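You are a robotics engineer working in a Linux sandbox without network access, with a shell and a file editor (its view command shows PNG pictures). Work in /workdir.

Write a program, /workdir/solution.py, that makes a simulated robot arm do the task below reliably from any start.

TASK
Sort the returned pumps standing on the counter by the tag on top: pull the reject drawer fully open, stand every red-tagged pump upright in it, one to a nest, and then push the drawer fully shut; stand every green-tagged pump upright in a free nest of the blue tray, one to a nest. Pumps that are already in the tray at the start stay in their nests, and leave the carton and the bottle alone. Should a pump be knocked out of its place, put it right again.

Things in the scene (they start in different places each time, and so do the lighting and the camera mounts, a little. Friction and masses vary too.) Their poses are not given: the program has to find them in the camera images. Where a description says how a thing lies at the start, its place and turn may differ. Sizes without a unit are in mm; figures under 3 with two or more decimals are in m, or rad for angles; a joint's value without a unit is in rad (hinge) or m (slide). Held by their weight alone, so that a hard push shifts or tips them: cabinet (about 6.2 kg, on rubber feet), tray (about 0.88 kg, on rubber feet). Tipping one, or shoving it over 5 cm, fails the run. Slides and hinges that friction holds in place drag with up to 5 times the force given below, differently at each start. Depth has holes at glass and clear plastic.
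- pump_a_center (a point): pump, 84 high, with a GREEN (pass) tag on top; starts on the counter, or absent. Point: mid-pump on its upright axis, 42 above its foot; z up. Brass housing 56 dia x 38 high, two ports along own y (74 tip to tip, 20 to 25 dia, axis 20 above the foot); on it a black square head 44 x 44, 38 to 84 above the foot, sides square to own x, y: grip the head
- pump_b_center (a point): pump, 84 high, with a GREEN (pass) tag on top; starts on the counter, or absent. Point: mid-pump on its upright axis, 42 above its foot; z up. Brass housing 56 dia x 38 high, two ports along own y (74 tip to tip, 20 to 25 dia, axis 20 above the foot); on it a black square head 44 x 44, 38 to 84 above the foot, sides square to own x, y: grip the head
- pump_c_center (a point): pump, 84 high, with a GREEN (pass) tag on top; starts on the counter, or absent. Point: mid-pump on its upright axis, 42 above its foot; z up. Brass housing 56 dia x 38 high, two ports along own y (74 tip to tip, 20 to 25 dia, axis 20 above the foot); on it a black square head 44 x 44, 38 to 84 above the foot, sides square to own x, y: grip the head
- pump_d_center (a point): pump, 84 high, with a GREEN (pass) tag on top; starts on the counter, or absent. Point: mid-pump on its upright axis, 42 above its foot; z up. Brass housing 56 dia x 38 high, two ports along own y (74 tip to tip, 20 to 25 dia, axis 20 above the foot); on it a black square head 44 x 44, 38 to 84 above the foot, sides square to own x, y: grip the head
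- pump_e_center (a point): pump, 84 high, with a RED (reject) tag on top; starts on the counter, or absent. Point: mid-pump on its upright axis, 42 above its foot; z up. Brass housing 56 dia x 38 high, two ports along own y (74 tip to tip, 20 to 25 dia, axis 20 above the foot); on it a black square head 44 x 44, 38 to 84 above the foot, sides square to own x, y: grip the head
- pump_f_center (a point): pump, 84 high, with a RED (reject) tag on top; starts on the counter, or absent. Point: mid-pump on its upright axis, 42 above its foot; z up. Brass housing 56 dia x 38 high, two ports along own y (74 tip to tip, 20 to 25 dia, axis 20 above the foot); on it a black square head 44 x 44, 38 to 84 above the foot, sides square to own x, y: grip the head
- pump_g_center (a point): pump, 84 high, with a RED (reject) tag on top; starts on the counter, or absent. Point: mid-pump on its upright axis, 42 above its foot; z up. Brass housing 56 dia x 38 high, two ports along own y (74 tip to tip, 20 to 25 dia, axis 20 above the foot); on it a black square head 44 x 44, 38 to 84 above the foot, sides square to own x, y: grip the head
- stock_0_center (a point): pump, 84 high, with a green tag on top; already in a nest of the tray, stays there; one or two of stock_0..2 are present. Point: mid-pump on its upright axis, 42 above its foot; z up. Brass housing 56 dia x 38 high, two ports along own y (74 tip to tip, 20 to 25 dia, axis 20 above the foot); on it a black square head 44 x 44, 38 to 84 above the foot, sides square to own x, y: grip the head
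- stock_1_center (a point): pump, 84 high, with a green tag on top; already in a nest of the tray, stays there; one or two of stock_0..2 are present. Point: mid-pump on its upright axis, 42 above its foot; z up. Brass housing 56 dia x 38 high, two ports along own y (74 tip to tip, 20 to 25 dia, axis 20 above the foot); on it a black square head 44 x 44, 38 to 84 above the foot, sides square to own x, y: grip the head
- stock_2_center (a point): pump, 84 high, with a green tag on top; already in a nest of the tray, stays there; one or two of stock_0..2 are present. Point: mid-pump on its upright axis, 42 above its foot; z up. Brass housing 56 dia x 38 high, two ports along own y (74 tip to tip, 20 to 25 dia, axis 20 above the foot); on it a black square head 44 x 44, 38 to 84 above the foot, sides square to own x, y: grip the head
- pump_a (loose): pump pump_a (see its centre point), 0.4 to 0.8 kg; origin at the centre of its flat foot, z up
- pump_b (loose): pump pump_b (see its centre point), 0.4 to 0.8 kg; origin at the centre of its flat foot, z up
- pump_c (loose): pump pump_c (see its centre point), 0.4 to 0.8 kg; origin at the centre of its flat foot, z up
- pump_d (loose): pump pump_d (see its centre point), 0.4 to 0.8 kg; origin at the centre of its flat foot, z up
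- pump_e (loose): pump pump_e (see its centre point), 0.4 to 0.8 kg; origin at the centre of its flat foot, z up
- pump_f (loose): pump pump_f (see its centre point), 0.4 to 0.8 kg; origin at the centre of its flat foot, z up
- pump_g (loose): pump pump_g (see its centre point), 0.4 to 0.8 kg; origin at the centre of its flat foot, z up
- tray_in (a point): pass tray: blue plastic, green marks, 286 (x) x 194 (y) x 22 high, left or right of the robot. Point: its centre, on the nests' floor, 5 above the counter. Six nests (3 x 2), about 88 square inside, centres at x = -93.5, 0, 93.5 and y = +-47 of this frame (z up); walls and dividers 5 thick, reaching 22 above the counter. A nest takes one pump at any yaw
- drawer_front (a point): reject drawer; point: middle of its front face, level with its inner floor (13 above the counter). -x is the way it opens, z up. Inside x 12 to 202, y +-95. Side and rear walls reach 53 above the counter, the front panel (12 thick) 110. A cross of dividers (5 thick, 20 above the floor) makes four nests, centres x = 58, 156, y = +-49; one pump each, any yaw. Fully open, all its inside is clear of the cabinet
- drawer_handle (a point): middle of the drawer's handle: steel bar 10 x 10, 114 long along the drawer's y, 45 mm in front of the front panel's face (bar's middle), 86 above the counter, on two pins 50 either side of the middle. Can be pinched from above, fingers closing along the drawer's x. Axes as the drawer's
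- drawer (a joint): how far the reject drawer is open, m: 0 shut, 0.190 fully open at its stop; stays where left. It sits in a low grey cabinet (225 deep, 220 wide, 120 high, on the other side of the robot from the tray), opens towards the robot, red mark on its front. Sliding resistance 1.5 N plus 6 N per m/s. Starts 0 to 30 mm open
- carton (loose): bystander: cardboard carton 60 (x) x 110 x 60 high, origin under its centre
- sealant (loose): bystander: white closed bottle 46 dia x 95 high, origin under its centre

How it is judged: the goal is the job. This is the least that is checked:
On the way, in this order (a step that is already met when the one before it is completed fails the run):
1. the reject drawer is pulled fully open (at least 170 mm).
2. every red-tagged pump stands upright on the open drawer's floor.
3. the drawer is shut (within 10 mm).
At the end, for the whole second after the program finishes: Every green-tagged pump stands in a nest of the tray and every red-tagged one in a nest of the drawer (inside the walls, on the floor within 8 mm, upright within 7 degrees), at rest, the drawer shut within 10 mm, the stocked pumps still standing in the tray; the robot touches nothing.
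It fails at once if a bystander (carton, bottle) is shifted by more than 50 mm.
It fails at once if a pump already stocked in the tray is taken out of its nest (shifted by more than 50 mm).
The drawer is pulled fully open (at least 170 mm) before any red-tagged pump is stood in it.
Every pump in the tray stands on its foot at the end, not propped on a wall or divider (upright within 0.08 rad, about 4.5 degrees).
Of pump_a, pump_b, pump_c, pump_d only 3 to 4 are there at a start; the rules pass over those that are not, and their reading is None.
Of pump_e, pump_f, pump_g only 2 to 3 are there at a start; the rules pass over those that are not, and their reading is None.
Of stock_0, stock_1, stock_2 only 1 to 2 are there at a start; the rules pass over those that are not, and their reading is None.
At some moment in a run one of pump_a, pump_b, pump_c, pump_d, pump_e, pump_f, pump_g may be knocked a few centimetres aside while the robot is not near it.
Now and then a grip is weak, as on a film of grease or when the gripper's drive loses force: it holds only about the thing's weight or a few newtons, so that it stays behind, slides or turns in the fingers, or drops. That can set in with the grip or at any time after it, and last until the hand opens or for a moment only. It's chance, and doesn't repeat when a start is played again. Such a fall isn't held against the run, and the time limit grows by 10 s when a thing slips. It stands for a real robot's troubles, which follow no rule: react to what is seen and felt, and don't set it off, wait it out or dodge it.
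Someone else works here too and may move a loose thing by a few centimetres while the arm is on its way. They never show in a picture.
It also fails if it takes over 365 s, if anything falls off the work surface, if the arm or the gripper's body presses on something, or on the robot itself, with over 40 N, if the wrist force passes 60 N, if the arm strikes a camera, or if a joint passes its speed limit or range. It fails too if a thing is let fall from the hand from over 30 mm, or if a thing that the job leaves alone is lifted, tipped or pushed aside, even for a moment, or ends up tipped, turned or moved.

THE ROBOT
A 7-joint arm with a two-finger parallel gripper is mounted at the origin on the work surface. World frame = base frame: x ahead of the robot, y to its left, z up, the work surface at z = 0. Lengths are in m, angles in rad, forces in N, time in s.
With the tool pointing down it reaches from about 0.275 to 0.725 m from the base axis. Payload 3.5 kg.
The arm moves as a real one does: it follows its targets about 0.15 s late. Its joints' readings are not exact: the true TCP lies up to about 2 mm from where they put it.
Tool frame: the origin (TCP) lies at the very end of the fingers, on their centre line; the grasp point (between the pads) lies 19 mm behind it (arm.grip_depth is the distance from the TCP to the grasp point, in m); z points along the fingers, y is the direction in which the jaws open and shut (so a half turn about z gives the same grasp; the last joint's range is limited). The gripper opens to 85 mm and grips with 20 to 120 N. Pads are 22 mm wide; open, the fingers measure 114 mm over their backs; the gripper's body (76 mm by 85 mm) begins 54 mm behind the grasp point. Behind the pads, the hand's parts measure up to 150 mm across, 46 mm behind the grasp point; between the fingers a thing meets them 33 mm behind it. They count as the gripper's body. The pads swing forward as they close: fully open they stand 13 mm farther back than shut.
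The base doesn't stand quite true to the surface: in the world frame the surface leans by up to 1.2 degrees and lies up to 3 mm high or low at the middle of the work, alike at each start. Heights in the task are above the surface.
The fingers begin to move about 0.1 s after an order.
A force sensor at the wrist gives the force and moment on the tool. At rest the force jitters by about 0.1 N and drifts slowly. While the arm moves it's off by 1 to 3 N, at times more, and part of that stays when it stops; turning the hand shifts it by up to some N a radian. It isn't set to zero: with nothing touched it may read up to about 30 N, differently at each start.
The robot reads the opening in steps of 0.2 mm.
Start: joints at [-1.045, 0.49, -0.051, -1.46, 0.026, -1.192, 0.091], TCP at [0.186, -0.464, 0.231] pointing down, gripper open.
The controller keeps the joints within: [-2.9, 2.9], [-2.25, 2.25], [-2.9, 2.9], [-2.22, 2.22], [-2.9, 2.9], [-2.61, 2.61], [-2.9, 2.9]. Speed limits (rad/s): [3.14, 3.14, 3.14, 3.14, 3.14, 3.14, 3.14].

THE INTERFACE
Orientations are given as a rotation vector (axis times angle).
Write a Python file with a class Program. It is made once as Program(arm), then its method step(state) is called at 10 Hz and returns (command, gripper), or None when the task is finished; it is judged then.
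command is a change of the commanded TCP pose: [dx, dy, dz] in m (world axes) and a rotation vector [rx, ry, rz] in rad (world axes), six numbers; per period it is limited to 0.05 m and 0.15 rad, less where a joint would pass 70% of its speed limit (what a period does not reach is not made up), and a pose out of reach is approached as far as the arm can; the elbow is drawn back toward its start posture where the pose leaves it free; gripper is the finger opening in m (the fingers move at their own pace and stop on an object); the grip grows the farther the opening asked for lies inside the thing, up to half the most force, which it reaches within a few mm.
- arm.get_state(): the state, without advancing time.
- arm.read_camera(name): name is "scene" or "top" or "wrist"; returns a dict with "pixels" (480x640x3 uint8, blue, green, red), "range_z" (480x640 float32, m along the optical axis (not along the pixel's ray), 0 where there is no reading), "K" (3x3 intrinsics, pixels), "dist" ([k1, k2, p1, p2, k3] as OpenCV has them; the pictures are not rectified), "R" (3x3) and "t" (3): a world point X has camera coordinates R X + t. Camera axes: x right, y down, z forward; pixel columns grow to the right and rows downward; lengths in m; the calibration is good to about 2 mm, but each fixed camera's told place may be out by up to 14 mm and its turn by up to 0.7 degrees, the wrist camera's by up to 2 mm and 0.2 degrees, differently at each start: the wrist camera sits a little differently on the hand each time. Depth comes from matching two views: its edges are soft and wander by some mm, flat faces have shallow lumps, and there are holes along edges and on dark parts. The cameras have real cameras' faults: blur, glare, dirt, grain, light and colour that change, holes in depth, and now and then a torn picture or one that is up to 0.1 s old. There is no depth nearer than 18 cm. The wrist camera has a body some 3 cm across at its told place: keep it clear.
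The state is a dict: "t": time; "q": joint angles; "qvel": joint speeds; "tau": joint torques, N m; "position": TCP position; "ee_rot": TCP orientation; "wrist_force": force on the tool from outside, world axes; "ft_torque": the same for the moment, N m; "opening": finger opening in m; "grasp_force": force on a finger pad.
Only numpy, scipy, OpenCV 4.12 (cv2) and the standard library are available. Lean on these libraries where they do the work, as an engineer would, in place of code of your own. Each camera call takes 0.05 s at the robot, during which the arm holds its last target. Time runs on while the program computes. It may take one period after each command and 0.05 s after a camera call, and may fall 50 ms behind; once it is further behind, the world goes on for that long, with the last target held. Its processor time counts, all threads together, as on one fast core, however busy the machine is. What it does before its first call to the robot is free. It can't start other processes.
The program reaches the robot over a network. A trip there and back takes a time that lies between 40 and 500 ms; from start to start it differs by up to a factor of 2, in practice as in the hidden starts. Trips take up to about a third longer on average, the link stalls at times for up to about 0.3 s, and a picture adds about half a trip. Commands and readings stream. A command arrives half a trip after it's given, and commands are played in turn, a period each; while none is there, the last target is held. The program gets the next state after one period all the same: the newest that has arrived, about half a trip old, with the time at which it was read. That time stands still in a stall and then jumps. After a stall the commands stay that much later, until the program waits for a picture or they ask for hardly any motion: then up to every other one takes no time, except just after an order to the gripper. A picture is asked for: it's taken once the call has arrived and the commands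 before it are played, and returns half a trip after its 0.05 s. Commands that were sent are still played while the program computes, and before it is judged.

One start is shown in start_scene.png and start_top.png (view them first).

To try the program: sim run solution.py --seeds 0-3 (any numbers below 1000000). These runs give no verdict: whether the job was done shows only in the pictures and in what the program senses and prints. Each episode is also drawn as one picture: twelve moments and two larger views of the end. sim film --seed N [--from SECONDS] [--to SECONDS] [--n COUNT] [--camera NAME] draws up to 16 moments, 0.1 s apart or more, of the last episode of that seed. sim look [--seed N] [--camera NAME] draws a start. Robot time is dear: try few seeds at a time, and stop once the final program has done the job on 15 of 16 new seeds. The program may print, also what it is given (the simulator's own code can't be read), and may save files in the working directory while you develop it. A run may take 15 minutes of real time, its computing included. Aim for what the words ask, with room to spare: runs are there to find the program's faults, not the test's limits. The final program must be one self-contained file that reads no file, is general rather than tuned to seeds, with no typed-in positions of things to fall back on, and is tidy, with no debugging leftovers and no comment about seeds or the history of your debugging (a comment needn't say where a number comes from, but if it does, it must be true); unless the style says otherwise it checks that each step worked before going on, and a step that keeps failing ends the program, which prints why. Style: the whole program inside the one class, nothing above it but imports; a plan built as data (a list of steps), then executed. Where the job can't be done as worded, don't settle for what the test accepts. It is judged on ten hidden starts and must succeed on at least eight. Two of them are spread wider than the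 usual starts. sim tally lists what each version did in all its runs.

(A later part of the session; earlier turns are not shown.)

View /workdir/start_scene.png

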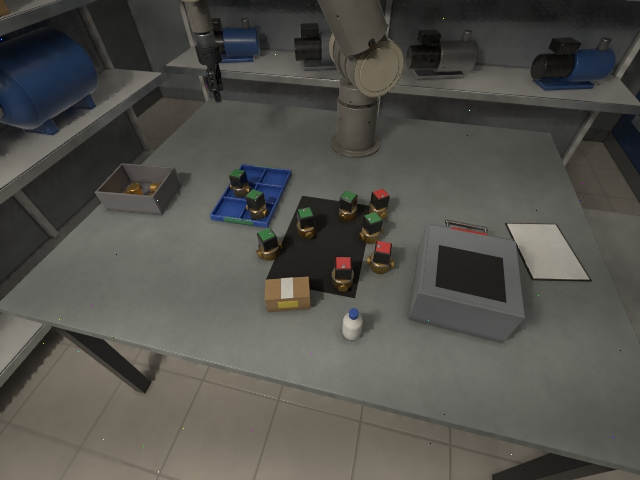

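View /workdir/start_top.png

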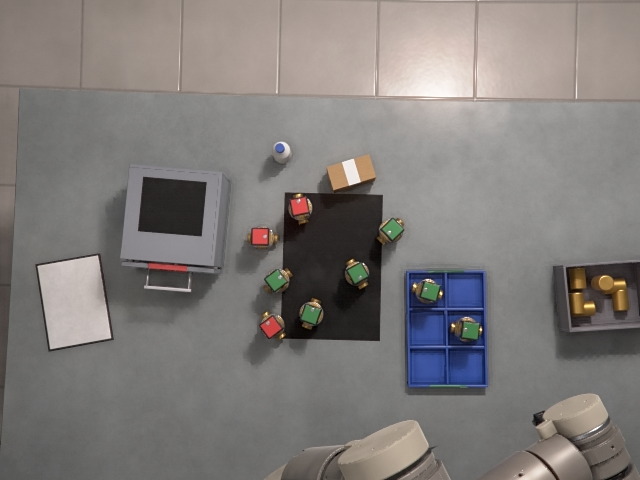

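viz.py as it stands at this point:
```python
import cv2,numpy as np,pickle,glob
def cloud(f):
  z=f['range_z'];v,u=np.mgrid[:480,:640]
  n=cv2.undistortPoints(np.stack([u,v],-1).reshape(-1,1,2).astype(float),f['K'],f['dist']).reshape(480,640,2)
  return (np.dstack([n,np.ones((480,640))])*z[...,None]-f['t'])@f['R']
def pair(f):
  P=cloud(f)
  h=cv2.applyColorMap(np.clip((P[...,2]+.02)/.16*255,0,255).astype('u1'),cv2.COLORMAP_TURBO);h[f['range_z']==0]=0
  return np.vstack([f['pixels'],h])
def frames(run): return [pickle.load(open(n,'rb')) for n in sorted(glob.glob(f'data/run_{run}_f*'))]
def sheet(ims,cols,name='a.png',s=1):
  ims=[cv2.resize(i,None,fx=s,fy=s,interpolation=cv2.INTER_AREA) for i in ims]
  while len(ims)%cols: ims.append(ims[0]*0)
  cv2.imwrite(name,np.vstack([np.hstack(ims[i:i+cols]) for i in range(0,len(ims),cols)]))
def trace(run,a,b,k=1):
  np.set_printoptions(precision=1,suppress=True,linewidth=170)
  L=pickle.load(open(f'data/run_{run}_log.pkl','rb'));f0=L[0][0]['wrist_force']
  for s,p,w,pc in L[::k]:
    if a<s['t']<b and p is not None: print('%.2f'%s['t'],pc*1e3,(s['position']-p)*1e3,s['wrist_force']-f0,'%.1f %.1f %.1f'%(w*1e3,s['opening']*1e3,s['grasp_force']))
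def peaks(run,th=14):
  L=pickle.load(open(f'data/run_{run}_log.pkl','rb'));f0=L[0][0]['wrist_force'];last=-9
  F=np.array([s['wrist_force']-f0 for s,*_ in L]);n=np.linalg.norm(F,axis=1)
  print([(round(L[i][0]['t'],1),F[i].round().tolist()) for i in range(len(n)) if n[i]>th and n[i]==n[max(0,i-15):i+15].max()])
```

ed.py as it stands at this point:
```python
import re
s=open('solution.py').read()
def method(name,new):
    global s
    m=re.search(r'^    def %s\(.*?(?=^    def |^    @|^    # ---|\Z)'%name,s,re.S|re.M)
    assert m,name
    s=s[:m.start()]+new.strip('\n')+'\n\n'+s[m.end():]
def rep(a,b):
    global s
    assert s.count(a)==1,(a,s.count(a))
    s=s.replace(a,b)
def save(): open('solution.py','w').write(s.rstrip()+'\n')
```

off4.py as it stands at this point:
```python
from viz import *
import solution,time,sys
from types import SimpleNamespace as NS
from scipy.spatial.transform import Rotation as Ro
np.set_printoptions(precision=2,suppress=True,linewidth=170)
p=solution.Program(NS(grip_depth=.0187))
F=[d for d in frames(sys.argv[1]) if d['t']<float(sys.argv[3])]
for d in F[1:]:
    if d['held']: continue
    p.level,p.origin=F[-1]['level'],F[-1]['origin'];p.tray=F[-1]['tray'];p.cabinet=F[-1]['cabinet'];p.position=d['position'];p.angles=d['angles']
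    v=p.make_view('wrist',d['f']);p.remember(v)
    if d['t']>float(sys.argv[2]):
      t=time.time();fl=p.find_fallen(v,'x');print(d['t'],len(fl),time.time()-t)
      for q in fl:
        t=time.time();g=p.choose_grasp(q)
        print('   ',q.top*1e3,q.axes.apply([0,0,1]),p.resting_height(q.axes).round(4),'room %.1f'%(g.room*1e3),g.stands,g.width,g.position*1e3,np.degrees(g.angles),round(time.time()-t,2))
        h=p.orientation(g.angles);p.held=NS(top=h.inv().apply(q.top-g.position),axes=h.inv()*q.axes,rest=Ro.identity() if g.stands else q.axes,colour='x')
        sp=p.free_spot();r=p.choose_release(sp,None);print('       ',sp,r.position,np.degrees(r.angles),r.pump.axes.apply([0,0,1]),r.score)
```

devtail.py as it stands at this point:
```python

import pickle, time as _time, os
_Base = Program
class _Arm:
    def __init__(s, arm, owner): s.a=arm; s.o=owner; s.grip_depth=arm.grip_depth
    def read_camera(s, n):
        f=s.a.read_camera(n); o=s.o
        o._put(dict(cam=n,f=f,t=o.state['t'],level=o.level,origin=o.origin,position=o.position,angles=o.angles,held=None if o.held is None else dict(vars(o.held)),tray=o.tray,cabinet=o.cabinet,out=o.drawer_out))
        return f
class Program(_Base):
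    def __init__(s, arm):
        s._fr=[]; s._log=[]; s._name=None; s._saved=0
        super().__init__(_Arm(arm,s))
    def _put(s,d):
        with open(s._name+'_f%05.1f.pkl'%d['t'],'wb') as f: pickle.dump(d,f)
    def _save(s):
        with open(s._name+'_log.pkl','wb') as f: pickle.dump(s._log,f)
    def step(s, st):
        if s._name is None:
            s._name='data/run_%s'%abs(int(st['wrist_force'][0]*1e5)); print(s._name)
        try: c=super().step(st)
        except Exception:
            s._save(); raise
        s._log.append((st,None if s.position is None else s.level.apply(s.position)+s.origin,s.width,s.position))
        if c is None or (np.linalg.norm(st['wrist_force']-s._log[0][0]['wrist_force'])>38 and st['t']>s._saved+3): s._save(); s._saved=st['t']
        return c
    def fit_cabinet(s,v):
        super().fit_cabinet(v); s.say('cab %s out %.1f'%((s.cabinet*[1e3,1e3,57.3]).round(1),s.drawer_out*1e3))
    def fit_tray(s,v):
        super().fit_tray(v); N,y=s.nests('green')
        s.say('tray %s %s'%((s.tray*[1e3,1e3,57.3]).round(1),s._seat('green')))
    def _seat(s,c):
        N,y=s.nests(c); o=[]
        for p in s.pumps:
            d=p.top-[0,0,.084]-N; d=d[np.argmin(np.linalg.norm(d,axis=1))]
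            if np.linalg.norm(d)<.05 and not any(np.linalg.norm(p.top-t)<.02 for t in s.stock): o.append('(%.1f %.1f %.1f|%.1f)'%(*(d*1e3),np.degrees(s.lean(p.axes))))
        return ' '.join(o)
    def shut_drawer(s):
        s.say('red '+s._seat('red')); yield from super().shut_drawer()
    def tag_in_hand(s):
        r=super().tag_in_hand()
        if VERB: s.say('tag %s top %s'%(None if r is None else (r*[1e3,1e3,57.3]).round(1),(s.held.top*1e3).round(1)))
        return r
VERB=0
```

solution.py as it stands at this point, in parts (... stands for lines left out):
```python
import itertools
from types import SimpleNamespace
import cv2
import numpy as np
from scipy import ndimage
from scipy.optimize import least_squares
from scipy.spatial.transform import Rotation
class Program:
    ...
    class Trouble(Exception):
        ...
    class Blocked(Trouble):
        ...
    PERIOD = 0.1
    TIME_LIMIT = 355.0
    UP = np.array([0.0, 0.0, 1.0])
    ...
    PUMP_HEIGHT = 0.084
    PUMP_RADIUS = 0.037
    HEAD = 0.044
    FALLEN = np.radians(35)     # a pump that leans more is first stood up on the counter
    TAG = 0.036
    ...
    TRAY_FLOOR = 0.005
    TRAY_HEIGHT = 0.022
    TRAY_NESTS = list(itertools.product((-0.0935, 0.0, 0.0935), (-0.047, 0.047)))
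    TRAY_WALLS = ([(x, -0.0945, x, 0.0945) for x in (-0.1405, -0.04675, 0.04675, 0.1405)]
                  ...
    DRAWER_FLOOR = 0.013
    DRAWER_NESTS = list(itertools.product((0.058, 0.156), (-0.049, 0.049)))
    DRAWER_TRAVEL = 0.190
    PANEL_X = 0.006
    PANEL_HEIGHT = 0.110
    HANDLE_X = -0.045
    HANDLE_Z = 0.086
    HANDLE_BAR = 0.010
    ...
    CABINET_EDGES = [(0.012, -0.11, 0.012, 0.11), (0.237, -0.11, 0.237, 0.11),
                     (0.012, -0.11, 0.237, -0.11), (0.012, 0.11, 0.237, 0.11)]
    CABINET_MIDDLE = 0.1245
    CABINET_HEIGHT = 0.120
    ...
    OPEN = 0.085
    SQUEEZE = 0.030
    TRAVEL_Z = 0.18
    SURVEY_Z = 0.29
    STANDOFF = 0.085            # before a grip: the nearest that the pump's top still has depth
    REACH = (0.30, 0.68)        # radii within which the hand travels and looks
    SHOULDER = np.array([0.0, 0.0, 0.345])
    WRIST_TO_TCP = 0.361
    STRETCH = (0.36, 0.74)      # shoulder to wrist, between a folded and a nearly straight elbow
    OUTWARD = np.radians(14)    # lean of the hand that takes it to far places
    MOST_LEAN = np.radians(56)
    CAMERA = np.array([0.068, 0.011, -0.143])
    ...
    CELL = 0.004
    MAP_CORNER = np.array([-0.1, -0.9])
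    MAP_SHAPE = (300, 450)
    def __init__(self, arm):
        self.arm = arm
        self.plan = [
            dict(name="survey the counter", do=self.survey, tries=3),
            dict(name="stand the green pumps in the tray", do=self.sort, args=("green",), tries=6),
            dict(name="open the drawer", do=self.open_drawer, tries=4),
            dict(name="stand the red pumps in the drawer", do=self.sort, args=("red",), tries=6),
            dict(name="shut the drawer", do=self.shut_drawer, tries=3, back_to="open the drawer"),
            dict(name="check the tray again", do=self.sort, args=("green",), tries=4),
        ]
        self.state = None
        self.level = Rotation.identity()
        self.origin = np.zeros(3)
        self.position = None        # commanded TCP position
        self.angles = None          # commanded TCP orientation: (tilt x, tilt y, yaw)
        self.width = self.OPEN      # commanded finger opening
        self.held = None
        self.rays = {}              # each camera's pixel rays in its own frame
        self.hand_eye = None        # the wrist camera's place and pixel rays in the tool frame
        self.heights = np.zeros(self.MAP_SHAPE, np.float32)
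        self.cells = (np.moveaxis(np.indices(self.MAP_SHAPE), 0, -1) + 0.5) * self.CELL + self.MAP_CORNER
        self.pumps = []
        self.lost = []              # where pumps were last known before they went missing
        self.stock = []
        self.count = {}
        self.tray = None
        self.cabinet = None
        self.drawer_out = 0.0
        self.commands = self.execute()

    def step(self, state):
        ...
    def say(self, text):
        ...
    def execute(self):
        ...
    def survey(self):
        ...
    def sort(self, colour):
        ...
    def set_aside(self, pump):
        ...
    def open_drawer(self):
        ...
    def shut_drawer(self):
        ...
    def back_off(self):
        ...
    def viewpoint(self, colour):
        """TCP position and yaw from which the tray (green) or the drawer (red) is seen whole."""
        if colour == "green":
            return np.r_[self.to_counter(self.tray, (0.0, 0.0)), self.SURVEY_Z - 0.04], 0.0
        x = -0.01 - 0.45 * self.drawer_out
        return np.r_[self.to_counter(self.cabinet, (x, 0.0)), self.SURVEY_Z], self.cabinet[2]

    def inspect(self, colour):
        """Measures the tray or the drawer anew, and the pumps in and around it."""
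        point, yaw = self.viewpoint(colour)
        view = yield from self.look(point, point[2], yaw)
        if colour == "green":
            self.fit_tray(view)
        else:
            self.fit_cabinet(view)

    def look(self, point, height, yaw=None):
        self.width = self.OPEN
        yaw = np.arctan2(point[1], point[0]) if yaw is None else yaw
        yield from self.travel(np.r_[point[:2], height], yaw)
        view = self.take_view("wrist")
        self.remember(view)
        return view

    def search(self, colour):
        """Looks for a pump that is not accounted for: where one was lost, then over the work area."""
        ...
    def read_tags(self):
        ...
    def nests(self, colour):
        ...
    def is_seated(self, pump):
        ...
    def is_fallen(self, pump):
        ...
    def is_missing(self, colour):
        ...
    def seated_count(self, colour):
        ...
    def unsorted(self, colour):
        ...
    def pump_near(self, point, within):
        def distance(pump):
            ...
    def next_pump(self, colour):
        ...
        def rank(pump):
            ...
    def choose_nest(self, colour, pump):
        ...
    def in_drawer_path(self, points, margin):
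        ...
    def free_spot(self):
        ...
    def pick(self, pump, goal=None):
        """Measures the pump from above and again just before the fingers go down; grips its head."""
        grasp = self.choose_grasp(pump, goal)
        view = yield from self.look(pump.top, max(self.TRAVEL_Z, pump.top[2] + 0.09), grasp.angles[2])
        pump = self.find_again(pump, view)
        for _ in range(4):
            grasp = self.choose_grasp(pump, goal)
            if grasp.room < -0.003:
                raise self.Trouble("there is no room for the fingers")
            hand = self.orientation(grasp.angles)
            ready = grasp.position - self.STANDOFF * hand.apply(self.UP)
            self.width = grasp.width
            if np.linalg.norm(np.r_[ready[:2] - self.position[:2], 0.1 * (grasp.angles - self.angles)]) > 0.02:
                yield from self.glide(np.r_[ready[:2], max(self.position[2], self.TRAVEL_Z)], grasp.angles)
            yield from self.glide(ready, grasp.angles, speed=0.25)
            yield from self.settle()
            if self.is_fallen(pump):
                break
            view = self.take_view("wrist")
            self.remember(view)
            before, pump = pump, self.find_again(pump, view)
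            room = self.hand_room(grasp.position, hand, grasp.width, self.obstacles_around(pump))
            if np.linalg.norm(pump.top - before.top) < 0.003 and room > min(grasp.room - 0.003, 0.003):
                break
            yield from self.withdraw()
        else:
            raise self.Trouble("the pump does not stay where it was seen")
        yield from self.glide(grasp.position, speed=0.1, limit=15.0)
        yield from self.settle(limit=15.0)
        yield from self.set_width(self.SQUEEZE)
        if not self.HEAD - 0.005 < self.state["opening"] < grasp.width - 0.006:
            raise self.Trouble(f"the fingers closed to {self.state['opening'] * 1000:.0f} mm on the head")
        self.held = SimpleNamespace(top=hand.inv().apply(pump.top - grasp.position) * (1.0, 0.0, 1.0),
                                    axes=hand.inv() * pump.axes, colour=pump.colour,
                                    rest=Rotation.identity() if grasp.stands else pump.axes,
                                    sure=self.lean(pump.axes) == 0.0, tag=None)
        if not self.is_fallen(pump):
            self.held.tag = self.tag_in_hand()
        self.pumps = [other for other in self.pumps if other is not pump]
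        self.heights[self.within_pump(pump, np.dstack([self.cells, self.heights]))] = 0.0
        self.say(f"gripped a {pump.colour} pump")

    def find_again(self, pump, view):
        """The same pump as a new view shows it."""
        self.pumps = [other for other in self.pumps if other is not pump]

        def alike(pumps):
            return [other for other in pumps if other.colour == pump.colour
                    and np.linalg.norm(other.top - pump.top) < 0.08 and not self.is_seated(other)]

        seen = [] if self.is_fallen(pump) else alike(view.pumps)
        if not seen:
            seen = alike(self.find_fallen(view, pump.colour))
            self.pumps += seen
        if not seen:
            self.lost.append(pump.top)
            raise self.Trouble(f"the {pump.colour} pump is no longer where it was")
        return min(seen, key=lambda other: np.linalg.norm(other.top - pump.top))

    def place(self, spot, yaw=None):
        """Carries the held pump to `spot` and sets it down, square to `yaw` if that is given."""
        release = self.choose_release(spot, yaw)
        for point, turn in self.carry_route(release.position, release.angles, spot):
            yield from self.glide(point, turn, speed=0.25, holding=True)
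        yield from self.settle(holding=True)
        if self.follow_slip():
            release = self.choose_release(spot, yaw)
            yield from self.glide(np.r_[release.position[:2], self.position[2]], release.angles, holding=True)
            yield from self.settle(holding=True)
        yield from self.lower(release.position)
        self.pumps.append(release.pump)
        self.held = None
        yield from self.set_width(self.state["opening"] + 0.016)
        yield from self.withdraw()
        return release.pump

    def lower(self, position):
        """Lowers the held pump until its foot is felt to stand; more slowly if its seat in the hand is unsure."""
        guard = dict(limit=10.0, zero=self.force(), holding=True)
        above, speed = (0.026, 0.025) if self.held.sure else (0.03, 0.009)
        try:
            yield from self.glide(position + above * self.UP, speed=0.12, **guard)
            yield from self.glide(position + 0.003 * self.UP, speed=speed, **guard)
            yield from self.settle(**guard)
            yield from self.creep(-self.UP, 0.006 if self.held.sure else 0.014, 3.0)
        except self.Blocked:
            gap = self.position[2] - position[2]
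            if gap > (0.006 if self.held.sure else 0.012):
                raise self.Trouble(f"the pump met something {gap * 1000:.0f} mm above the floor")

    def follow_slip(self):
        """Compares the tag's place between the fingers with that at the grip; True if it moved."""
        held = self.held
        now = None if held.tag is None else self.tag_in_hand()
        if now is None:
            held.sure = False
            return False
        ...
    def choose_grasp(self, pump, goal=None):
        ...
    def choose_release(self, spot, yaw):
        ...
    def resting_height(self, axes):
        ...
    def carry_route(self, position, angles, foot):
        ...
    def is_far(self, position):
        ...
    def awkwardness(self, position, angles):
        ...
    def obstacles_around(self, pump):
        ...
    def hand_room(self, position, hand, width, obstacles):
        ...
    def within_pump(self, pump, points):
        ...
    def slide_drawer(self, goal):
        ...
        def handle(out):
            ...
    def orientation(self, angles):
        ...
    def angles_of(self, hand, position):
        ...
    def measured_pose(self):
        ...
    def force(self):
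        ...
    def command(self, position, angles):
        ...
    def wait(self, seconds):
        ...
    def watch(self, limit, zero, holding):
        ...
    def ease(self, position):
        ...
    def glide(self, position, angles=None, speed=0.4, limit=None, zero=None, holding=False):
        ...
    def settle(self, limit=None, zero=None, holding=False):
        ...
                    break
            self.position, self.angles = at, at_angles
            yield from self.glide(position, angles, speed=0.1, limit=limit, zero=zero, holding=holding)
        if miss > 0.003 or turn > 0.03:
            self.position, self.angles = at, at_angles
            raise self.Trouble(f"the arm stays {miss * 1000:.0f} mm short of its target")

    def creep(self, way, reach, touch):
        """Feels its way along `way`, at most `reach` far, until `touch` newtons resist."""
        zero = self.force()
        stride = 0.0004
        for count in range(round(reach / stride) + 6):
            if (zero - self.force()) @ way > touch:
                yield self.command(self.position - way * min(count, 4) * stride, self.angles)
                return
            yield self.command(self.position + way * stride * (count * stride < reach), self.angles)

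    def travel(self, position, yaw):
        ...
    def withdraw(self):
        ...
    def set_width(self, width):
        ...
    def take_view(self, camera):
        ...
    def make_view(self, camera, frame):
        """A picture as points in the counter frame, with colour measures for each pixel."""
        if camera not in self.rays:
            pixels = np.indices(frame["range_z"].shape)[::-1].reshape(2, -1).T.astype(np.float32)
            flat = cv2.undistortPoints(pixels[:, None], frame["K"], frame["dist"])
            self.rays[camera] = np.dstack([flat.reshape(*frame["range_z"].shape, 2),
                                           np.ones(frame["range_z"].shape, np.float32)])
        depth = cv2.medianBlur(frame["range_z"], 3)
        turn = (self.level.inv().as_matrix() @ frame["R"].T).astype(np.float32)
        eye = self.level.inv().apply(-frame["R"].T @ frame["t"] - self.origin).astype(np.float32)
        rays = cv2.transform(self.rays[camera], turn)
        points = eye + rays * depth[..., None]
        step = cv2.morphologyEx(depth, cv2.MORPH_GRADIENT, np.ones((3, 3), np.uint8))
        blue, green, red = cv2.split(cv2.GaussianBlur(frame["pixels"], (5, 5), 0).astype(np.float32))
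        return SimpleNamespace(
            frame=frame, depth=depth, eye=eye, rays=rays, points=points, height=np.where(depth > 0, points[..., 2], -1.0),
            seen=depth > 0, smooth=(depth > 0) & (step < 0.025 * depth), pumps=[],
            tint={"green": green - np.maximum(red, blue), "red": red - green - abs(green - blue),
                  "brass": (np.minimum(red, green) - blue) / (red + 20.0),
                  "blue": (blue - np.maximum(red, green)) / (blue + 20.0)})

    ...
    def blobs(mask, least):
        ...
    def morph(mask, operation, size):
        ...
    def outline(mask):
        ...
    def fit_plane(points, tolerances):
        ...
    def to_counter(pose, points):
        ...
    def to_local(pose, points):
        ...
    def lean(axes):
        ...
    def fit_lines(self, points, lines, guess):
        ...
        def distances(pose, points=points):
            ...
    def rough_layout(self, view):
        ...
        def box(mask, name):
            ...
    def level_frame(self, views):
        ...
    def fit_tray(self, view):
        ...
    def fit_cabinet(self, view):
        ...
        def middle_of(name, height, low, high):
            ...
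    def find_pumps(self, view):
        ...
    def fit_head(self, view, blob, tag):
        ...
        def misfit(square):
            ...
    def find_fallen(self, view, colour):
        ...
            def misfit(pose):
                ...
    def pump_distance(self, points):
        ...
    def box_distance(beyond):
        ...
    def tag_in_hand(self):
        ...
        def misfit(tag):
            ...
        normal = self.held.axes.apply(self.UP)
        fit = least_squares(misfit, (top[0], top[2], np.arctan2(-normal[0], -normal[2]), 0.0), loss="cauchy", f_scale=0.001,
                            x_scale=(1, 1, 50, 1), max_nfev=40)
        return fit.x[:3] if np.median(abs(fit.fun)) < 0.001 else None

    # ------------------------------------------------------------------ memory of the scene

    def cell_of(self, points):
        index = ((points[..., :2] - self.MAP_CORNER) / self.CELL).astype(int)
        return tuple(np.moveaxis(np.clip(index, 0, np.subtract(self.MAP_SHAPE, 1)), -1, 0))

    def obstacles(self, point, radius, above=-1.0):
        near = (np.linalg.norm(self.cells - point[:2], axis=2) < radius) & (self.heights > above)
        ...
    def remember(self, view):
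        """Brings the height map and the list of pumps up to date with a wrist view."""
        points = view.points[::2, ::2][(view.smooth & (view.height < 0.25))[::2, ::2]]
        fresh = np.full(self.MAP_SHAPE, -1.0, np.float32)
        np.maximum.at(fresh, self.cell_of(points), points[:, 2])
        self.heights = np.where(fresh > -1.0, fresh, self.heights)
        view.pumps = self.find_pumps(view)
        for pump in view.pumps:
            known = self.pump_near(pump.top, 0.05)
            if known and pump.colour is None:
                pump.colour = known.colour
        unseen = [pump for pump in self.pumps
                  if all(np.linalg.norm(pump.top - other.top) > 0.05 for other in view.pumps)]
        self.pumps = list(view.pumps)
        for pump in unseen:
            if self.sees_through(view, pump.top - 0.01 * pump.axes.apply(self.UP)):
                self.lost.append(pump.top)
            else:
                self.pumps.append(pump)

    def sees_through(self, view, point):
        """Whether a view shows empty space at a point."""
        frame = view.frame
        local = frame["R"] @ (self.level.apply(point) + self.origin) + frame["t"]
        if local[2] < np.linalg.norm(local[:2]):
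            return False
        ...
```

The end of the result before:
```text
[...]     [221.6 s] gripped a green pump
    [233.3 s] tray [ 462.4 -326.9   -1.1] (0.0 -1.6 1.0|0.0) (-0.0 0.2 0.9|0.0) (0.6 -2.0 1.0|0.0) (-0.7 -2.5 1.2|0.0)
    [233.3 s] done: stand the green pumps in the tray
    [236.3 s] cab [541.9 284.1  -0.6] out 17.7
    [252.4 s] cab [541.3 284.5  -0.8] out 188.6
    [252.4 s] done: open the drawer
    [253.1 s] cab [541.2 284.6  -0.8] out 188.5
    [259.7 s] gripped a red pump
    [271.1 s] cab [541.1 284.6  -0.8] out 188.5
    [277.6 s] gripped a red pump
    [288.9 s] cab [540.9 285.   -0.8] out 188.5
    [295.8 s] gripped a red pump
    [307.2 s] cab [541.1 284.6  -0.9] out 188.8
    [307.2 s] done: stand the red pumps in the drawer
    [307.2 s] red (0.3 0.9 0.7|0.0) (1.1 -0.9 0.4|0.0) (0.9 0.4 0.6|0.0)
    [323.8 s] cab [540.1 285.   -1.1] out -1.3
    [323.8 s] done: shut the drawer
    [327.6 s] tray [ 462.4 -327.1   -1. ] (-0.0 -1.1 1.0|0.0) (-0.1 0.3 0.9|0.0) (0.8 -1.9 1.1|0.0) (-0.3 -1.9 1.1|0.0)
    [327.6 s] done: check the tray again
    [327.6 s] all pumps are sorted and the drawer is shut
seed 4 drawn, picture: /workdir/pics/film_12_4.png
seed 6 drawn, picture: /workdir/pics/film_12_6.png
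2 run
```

```bash
cd /workdir; python3 -c "
from viz import *
F=[d for d in frames(558037) if (45<d['t']<68 or 245<d['t'])]+[d for d in frames(215354) if (47<d['t']<92)]
print([d['t'] for d in F])
sheet([pair(d['f']) for d in F][:12],6,s=.5)
trace(558037,49,66,4);trace(215354,56.5,58.5)
"
```

View /workdir/a.png

```text
[46.3417, 50.2583, 66.9417, 246.5917, 48.325, 49.9083, 52.4583, 61.25, 62.725, 64.575, 84.6667, 87.2333]
49.04 [ 388.  -283.6  167.4] [74.5 88.8 -2.1] [ 3.2  1.7 -5.1] 30.0 43.3 62.2
49.44 [ 353.4 -324.5  167.4] [57.3 67.5 -0.9] [ 1.3 -0.2 -3.3] 30.0 43.3 62.2
49.86 [ 353.4 -324.5  167.4] [ 4.3  5.9 -0. ] [ 0.5 -1.5 -5.3] 30.0 43.3 62.2
50.26 [ 353.4 -324.4  167.4] [ 0.2  0.5 -0.5] [ 1.5 -0.5 -5.3] 30.0 43.3 62.2
51.05 [ 353.4 -324.   167.4] [ 0.2 -0.5 -0.7] [ 2.8 -0.4 -5.1] 30.0 43.3 62.2
51.45 [ 353.5 -323.1  167.4] [ 0.7 -1.   0.9] [ 2.  -0.3 -5. ] 30.0 43.3 62.1
51.85 [ 353.6 -322.1  167.4] [ 1.2  0.  -0.2] [ 1.1  0.  -3.5] 30.0 43.3 62.1
52.23 [ 353.7 -321.2  167.4] [ 2.   0.7 -1.8] [ 0.9  0.  -4.6] 30.0 43.3 62.2
52.65 [ 353.8 -320.6  167.4] [ 3.1  1.6 -3.1] [ 0.5  0.5 -4.5] 30.0 43.3 62.3
53.04 [ 353.8 -320.5  167.4] [ 3.8  2.1 -3.7] [-0.3  1.1 -4.8] 30.0 43.3 62.3
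53.45 [ 353.8 -320.5  167.4] [ 0.2 -0.6  0.2] [ 0.5  1.  -4.2] 30.0 43.3 62.3
53.84 [ 353.8 -320.5  193.1] [ -0.1  -0.3 -24.9] [-0.3  1.2 -5.1] 30.0 43.3 62.3
54.25 [ 353.8 -320.5  195.8] [-1.4 -0.1 -2.2] [ 0.8  1.7 -4.4] 30.0 43.3 62.3
54.65 [ 353.8 -320.5  194.5] [-0.2 -0.   1.1] [-0.2  1.3 -4.8] 30.0 43.3 62.3
55.05 [ 353.8 -320.5  192.2] [-0.   0.2  1.7] [-0.1  1.8 -5.2] 30.0 43.3 62.3
55.44 [ 353.8 -320.5  189.4] [-0.2 -0.1  2.2] [-0.1  1.6 -5.3] 30.0 43.3 62.3
55.85 [ 353.8 -320.5  186.1] [-0.2 -0.   2.6] [-0.   1.5 -5. ] 30.0 43.3 62.3
56.25 [ 353.8 -320.5  182.6] [0.  0.1 3. ] [ 0.5  1.4 -5.1] 30.0 43.3 62.3
56.62 [ 353.8 -320.5  179.2] [-0.2 -0.   3.2] [ 0.4  1.  -5.2] 30.0 43.3 62.3
57.03 [ 353.8 -320.5  175.9] [-0.2 -0.   3.3] [ 0.4  1.2 -4.8] 30.0 43.3 62.3
57.45 [ 353.8 -320.5  173. ] [-0.2 -0.1  2.7] [ 0.1  1.3 -5.3] 30.0 43.3 62.3
57.85 [ 353.8 -320.5  170.8] [-0.2 -0.1  2. ] [ 0.7  1.3 -4.8] 30.0 43.3 62.3
58.24 [ 353.8 -320.5  169.5] [-0.2 -0.1  1.2] [-0.1  1.3 -4.8] 30.0 43.3 62.3
58.62 [ 353.8 -320.5  169.1] [-0.2 -0.1  0.1] [ 0.1  1.  -4.8] 30.0 43.3 62.3
59.04 [ 353.8 -320.5  167.9] [-0.3 -0.1  0.8] [ 0.   1.5 -4.5] 30.0 43.3 62.3
59.44 [ 353.8 -320.5  166.3] [-0.2 -0.   1.4] [ 0.   1.8 -4.5] 30.0 43.3 62.3
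59.85 [ 353.8 -320.5  164.7] [-0.2 -0.1  1.3] [ 0.2  1.3 -4.9] 30.0 43.3 62.3
60.23 [ 353.8 -320.5  163.1] [-0.2 -0.1  1.4] [ 0.   1.4 -4.7] 30.0 43.3 62.3
60.65 [ 353.8 -320.5  161.5] [-0.2 -0.1  1.3] [-0.1  1.4 -4.7] 30.0 43.3 62.3
61.04 [ 353.8 -320.5  159.9] [-0.2 -0.1  1.4] [ 0.   1.3 -4.9] 30.0 43.3 62.3
61.45 [ 353.8 -320.5  158.3] [-0.2 -0.1  1.4] [-0.2  1.3 -5. ] 30.0 43.3 62.3
61.84 [ 353.8 -320.5  156.7] [-0.2 -0.1  1.4] [ 0.2  1.  -5.1] 30.0 43.3 62.3
62.25 [ 353.8 -320.5  155.1] [-0.2 -0.1  1.3] [-0.1  1.  -4.9] 30.0 43.3 62.3
62.65 [ 353.8 -320.5  155.1] [-0.3 -0.1 -0.3] [-0.   1.2 -4.9] 30.0 43.3 62.3
62.98 [ 353.8 -320.5  155.1] [-0.3 -0.1 -0.4] [-0.1  0.9 -4.7] 59.3 43.3 62.3
63.44 [ 354.2 -310.8  163.7] [ -0.8 -10.1  -8.5] [-0.1  1.1  0.2] 59.3 59.3 0.0
63.84 [ 355.3 -282.9  188.1] [ -4.  -28.8 -25.6] [ 0.1  1.7 -0.2] 59.3 59.3 0.0
64.25 [ 362.8 -282.8  193.1] [-7.7 -0.8 -6.2] [-0.5  2.2 -0.5] 85.0 63.9 0.0
64.62 [ 381.3 -282.4  205.4] [-20.8  -0.9 -13.2] [-0.6  1.1  0.3] 85.0 85.0 0.0
65.04 [ 405.1 -281.9  221.1] [-27.6  -1.2 -17.4] [-0.5  0.5  0.3] 85.0 85.0 0.0
65.43 [ 428.1 -281.4  236.3] [-28.3  -2.1 -16.3] [0.2 0.9 0.1] 85.0 85.0 0.0
65.85 [ 444.5 -281.   247.1] [-21.4  -2.7 -10.9] [1.  0.4 0.6] 85.0 85.0 0.0
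56.56 [ 446.5 -299.    37.8] [-0.9 -0.   0. ] [-2.1 -0.5  0.2] 66.0 66.0 0.0
56.65 [ 446.5 -299.    37.8] [-0.7  0.1 -0. ] [-2.  -0.2  0.1] 30.0 66.0 0.0
56.74 [ 446.5 -299.    37.8] [-0.5  0.4 -0.1] [-2.1 -0.5 -0.3] 30.0 66.0 0.0
56.86 [ 446.5 -299.    37.8] [-0.4  0.6 -0.3] [-2.1 -0.3 -0.2] 30.0 66.0 0.0
56.95 [ 446.5 -299.    37.8] [-0.3  0.7 -0.3] [-2.1 -0.5 -0.3] 30.0 57.8 0.0
57.04 [ 446.5 -299.    37.8] [-0.3  0.5 -0.1] [-4.5 -5.3  7.7] 30.0 44.2 3.3
57.14 [ 446.5 -299.    37.8] [0.1 0.4 0.3] [-3.4  1.3  7.2] 30.0 42.5 61.3
57.23 [ 446.5 -299.    37.8] [0.2 0.3 0.3] [-2.9  0.2  5.4] 30.0 42.5 61.2
57.36 [ 446.5 -299.    37.8] [0.2 0.3 0.3] [-3.2  0.8  5.4] 30.0 42.5 61.3
57.43 [ 446.5 -299.    42.4] [ 0.2  0.3 -4.3] [-3.1  0.6  5.3] 30.0 42.5 61.3
57.54 [ 446.5 -299.    54.4] [  0.1   0.2 -16.3] [-3.   0.7  5.5] 30.0 42.5 61.3
57.64 [ 446.5 -299.    71.3] [  0.1   0.1 -33.2] [-2.9  0.4  5.2] 30.0 42.5 61.3
57.76 [ 446.5 -299.    90.7] [ -0.7   0.5 -52.4] [-0.7 -1.6 -4. ] 30.0 42.5 60.2
57.85 [ 446.5 -299.   110.1] [ -2.9   1.5 -67. ] [-2.1  0.9 -6. ] 30.0 42.5 50.4
57.95 [ 446.5 -299.   110.1] [ -1.7   1.4 -52.8] [-1.5  0.1 -2.4] 49.9 35.9 0.0
58.05 [ 446.5 -299.   110.1] [ -1.    0.1 -33.9] [-1.9 -1.1 -0.6] 49.9 30.1 0.0
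58.14 [ 446.5 -299.   110.1] [ -0.7   0.2 -16.2] [-1.9 -0.4  0. ] 49.9 30.1 0.0
58.26 [ 446.5 -299.   110.1] [ 1.2 -0.3 -0.4] [-1.5 -0.2  1.5] 49.9 39.5 0.0
58.36 [ 446.5 -297.6  113.5] [-0.5 -1.3 -3.4] [-2.1 -0.5 -0.4] 49.9 49.9 0.0
58.46 [ 446.6 -294.1  122.1] [ -1.   -4.9 -11.7] [-1.8 -0.4  0.2] 49.9 49.9 0.0
```

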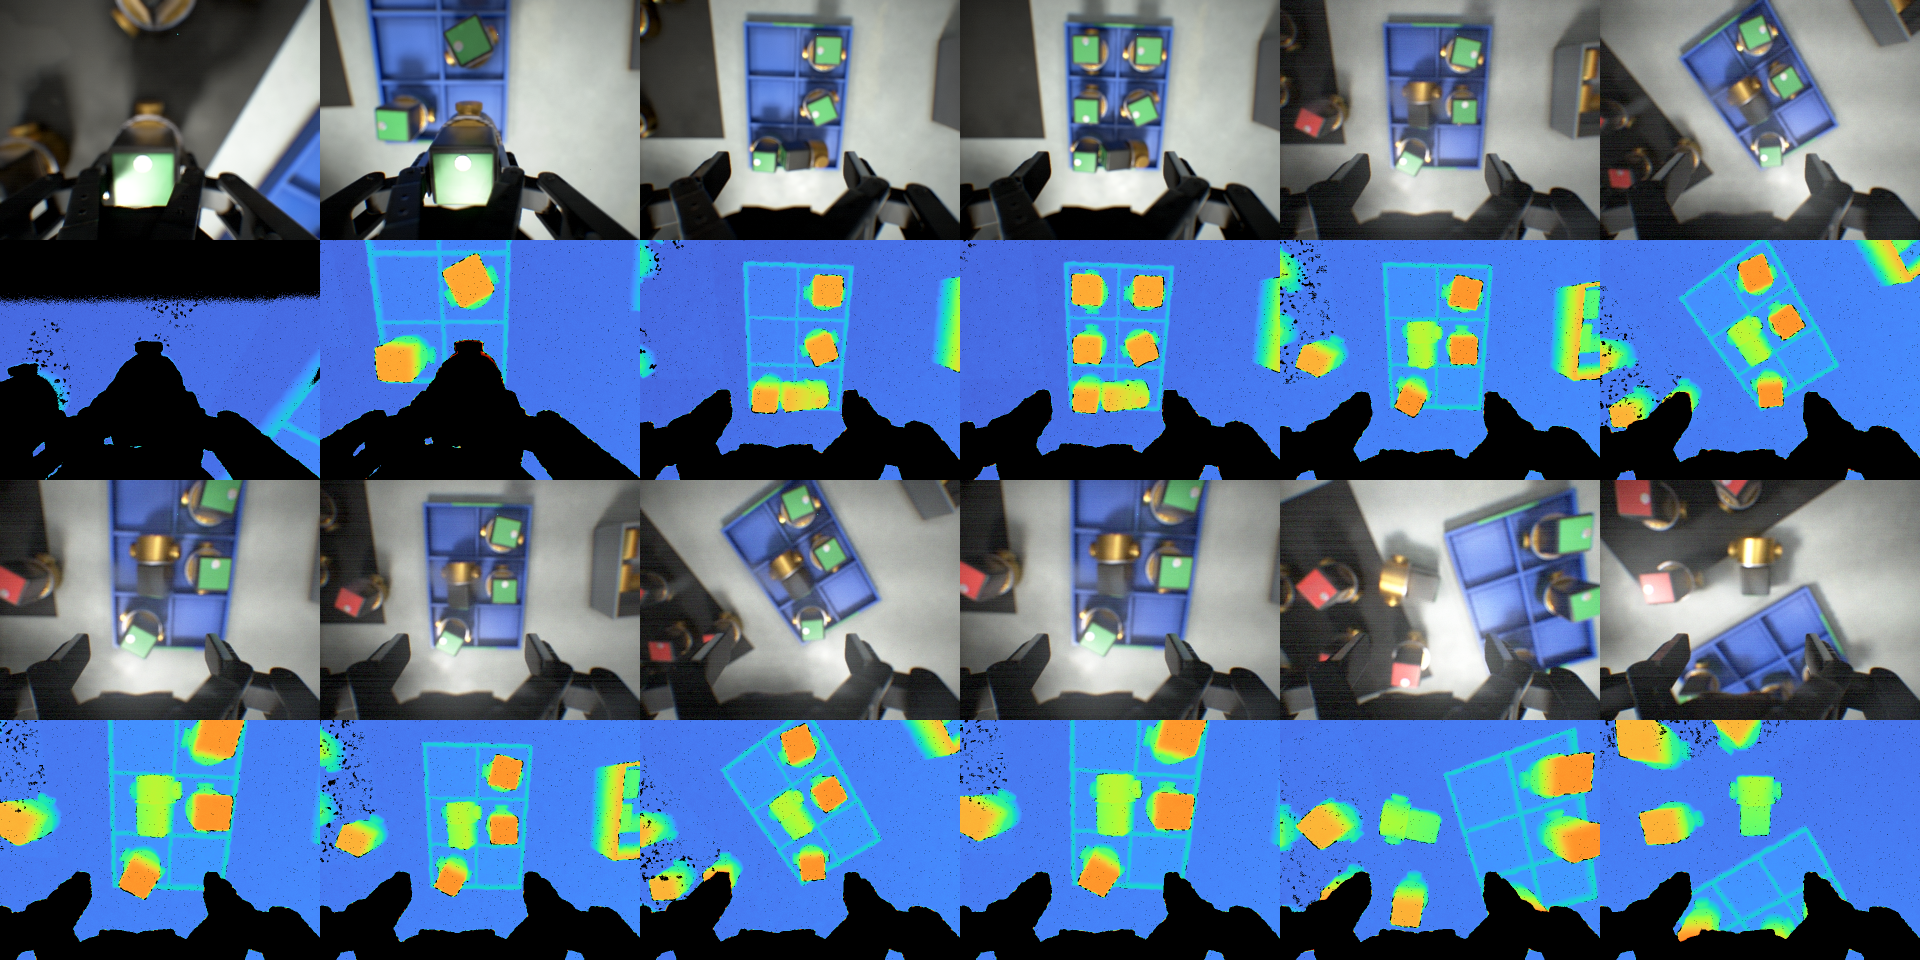

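```bash
cd /workdir; python3 - <<'E'
from ed import *
import ed
method('tag_in_hand','''
    def tag_edge(self, pixel):
        """The picture row, near `pixel`, at which the held pump's dark head gives way to its tag.

        Glare takes away the tag's colour but not this edge. None if there is no such edge.
        """
        column, row = np.round(pixel).astype(int)
        patch = self.arm.read_camera("wrist")["pixels"][row - 16:row + 17, column - 40:column + 41]
        brightness = np.median(patch.max(axis=2), axis=1)
        rise = ndimage.gaussian_filter1d(np.log(brightness + 30.0), 1.5, order=1, mode="nearest")
        if rise.max() < 0.03:
            return None
        return row + np.average(np.arange(-16, 17), weights=np.maximum(rise - rise.max() / 2, 0.0))
''')
method('follow_slip','''
    def check_hold(self):
        """Compares the tag's place between the fingers with that at the grip."""
        held = self.held
        if held.pixel is None:
            return
        edge = self.tag_edge(held.pixel)
        if None in (edge, held.edge) or abs(edge - held.edge) > 3.5:
            self.say("the pump may have slid in the fingers; feeling for the floor")
            held.doubt = self.MOST_SLIDE
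''')
rep('''        if self.follow_slip():
            release = self.choose_release(spot, yaw)
            yield from self.glide(np.r_[release.position[:2], self.position[2]], release.angles, holding=True)
            yield from self.settle(holding=True)
''','''        self.check_hold()
''')
method('lower','''
    def lower(self, position):
        """Lowers the held pump to the height from which its foot may touch, then feels for the floor."""
        guard = dict(limit=10.0, zero=self.force(), holding=True)
        doubt = self.held.doubt
        try:
            yield from self.glide(position + max(doubt, 0.025) * self.UP, speed=0.12, **guard)
            yield from self.glide(position + doubt * self.UP, speed=0.03, **guard)
            yield from self.settle(**guard)
        except self.Blocked:
            gap = self.position[2] - position[2]
            if gap > doubt + 0.003:
                raise self.Trouble(f"the pump met something {gap * 1000:.0f} mm above the floor")
        else:
            yield from self.creep(-self.UP, doubt + 0.003, 3.0, holding=True)
''')
rep('''                                    sure=self.lean(pump.axes) == 0.0, tag=None)
        if not self.is_fallen(pump):
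            self.held.tag = self.tag_in_hand()
''','''                                    doubt=0.003 if self.lean(pump.axes) == 0.0 else 0.010, pixel=None)
        if not self.is_fallen(pump):
            front = np.cross(pump.axes.apply(self.UP), hand.apply((0.0, 1.0, 0.0)))
            self.held.pixel = self.project(view.frame, pump.top + front * self.TAG / 2 + ready - grasp.position)[:2]
            self.held.edge = self.tag_edge(self.held.pixel)
''')
rep('''        self.hand_eye = None        # the wrist camera's place and pixel rays in the tool frame
''','')
rep('''    FALLEN =''','''    MOST_SLIDE = 0.034          # how far it can slide down the pads and still be held
    FALLEN =''')
rep("def creep(self, way, reach, touch):","def creep(self, way, reach, touch, holding=False):")
rep('''        for count in range(round(reach / stride) + 6):
''','''        for count in range(round(reach / stride) + 6):
            yield from self.watch(None, zero, holding)
''')
method('sees_through','''
    def project(self, frame, point):
        """Column, row and depth at which a picture shows a point."""
        local = frame["R"] @ (self.level.apply(point) + self.origin) + frame["t"]
        if local[2] < np.linalg.norm(local[:2]) / 1.1:
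            return np.array([-1.0, -1.0, local[2]])
        pixel = cv2.projectPoints(local[None], np.zeros(3), np.zeros(3), frame["K"], frame["dist"])[0]
        return np.r_[pixel.ravel(), local[2]]

    def sees_through(self, view, point):
        """Whether a view shows empty space at a point."""
        column, row, depth = self.project(view.frame, point)
        rows, columns = view.depth.shape
        return 0 <= row < rows and 0 <= column < columns and view.depth[int(row), int(column)] > depth + 0.01
''')
method('inspect','''
    def inspect(self, colour):
        """Measures the tray or the drawer anew. Only pumps that are seen in their nests count as there."""
        point, yaw = self.viewpoint(colour)
        view = yield from self.look(point, point[2], yaw)
        if colour == "green":
            self.fit_tray(view)
        else:
            self.fit_cabinet(view)
        for pump in list(self.pumps):
            if pump.colour == colour and self.is_seated(pump) and not any(pump is seen for seen in view.pumps):
                self.forget(pump)
                self.lost.append(pump.top)
''')
ed.s=ed.s.replace("        self.pumps = [other for other in self.pumps if other is not pump]\n","        self.forget(pump)\n")
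rep('''    def cell_of(self''','''    def forget(self, pump):
        self.pumps = [other for other in self.pumps if other is not pump]

    def cell_of(self''')
rep("frame=frame, depth=depth, eye=eye, rays=rays, points=points, height","frame=frame, depth=depth, points=points, height")
rep('''        rays = cv2.transform(self.rays[camera], turn)
        points = eye + rays * depth[..., None]
''','''        points = eye + cv2.transform(self.rays[camera], turn) * depth[..., None]
''')
save()
s=open('devtail.py').read()
s=s[:s.index('    def tag_in_hand')]+'''    def tag_edge(s,px):
        r=super().tag_edge(px); s._e.append('%.1f'%(r-px[1]) if r else 'None'); return r
    _e=[]
    def check_hold(s):
        super().check_hold(); print('      edge',s._e); s._e.clear()
'''
open('devtail.py','w').write(s)
E
cat > off6.py <<'E'
from viz import *
import solution,sys
from types import SimpleNamespace as NS
for run in sys.argv[1:]:
  p=solution.Program(NS(grip_depth=.0187));F=frames(run);last=None
  p.level,p.origin=F[-1]['level'],F[-1]['origin']
  for d in F[1:]:
    if not d['held']: last=None; continue
    p.arm.read_camera=lambda n:d['f']
    if last is None:
        h=p.orientation(d['angles']);top=d['position']+h.apply(d['held']['top']);ax=(h*d['held']['axes']).apply([0,0,1])
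        last=p.project(d['f'],top+np.cross(ax,h.apply([0,1,0]))*.018)[:2];print(' |',last.round(),end=' ')
    e=p.tag_edge(last);print(None if e is None else round(e-last[1],1),end=' ')
  print()
E
python3 off6.py 558037 215354 85853 55667 248568; python3 off4.py 558037 245 250
```

```text
 | [286. 309.] -0.9 0.1  | [286. 308.] 3.3  | [286. 309.] 0.0 -1.2  | [286. 308.] 0.6 1.8  | [286. 309.] -0.4 1.1  | [284. 308.] 0.2 1.7  | [286. 310.] -1.2  | [286. 310.] -0.7  | [287. 310.] -2.1 -1.0 
 | [289. 308.] 1.6 0.8  | [289. 307.] -0.4  | [288. 306.] 0.9 0.5  | [287. 308.] -0.2 0.5  | [284. 309.] -0.7  | [286. 311.] -2.8 -0.3  | [287. 309.] -0.1 1.8  | [287. 311.] -0.5 1.0  | [289. 310.] -1.3 0.4 
 | [288. 308.] -1.5 -0.7  | [288. 307.] -1.4  | [287. 307.] -2.5  | [287. 306.] -1.6 -0.6  | [287. 283.] 0.2  | [287. 307.] -0.8 -0.7  | [287. 308.] -2.1 -0.3  | [287. 308.] -1.3 -0.5 
 | [288. 309.] -1.7 -1.0  | [288. 312.] -1.5 -0.4  | [286. 308.] -2.4 -1.9  | [286. 310.] -1.9 -1.3  | [286. 309.] -2.5 -0.8 
 | [286. 309.] -2.5 -0.9  | [286. 310.] -2.2 -0.0  | [286. 310.] -1.7 -0.3  | [286. 309.] -2.8 -0.8  | [287. 311.] -1.0 -0.2 
246.5917 1 0.19947552680969238
    [ 356.76 -256.39   65.52] [0.08 0.93 0.35] 0.0612 room 6.1 True 0.066 [ 354.9  -277.51   61.86] [-14.17   1.47 -94.98] 0.16
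        [ 0.47 -0.07  0.  ] [ 0.48 -0.06  0.06] [-47.63  27.5   60.  ] [0. 0. 1.] 0.00516782086614662
```

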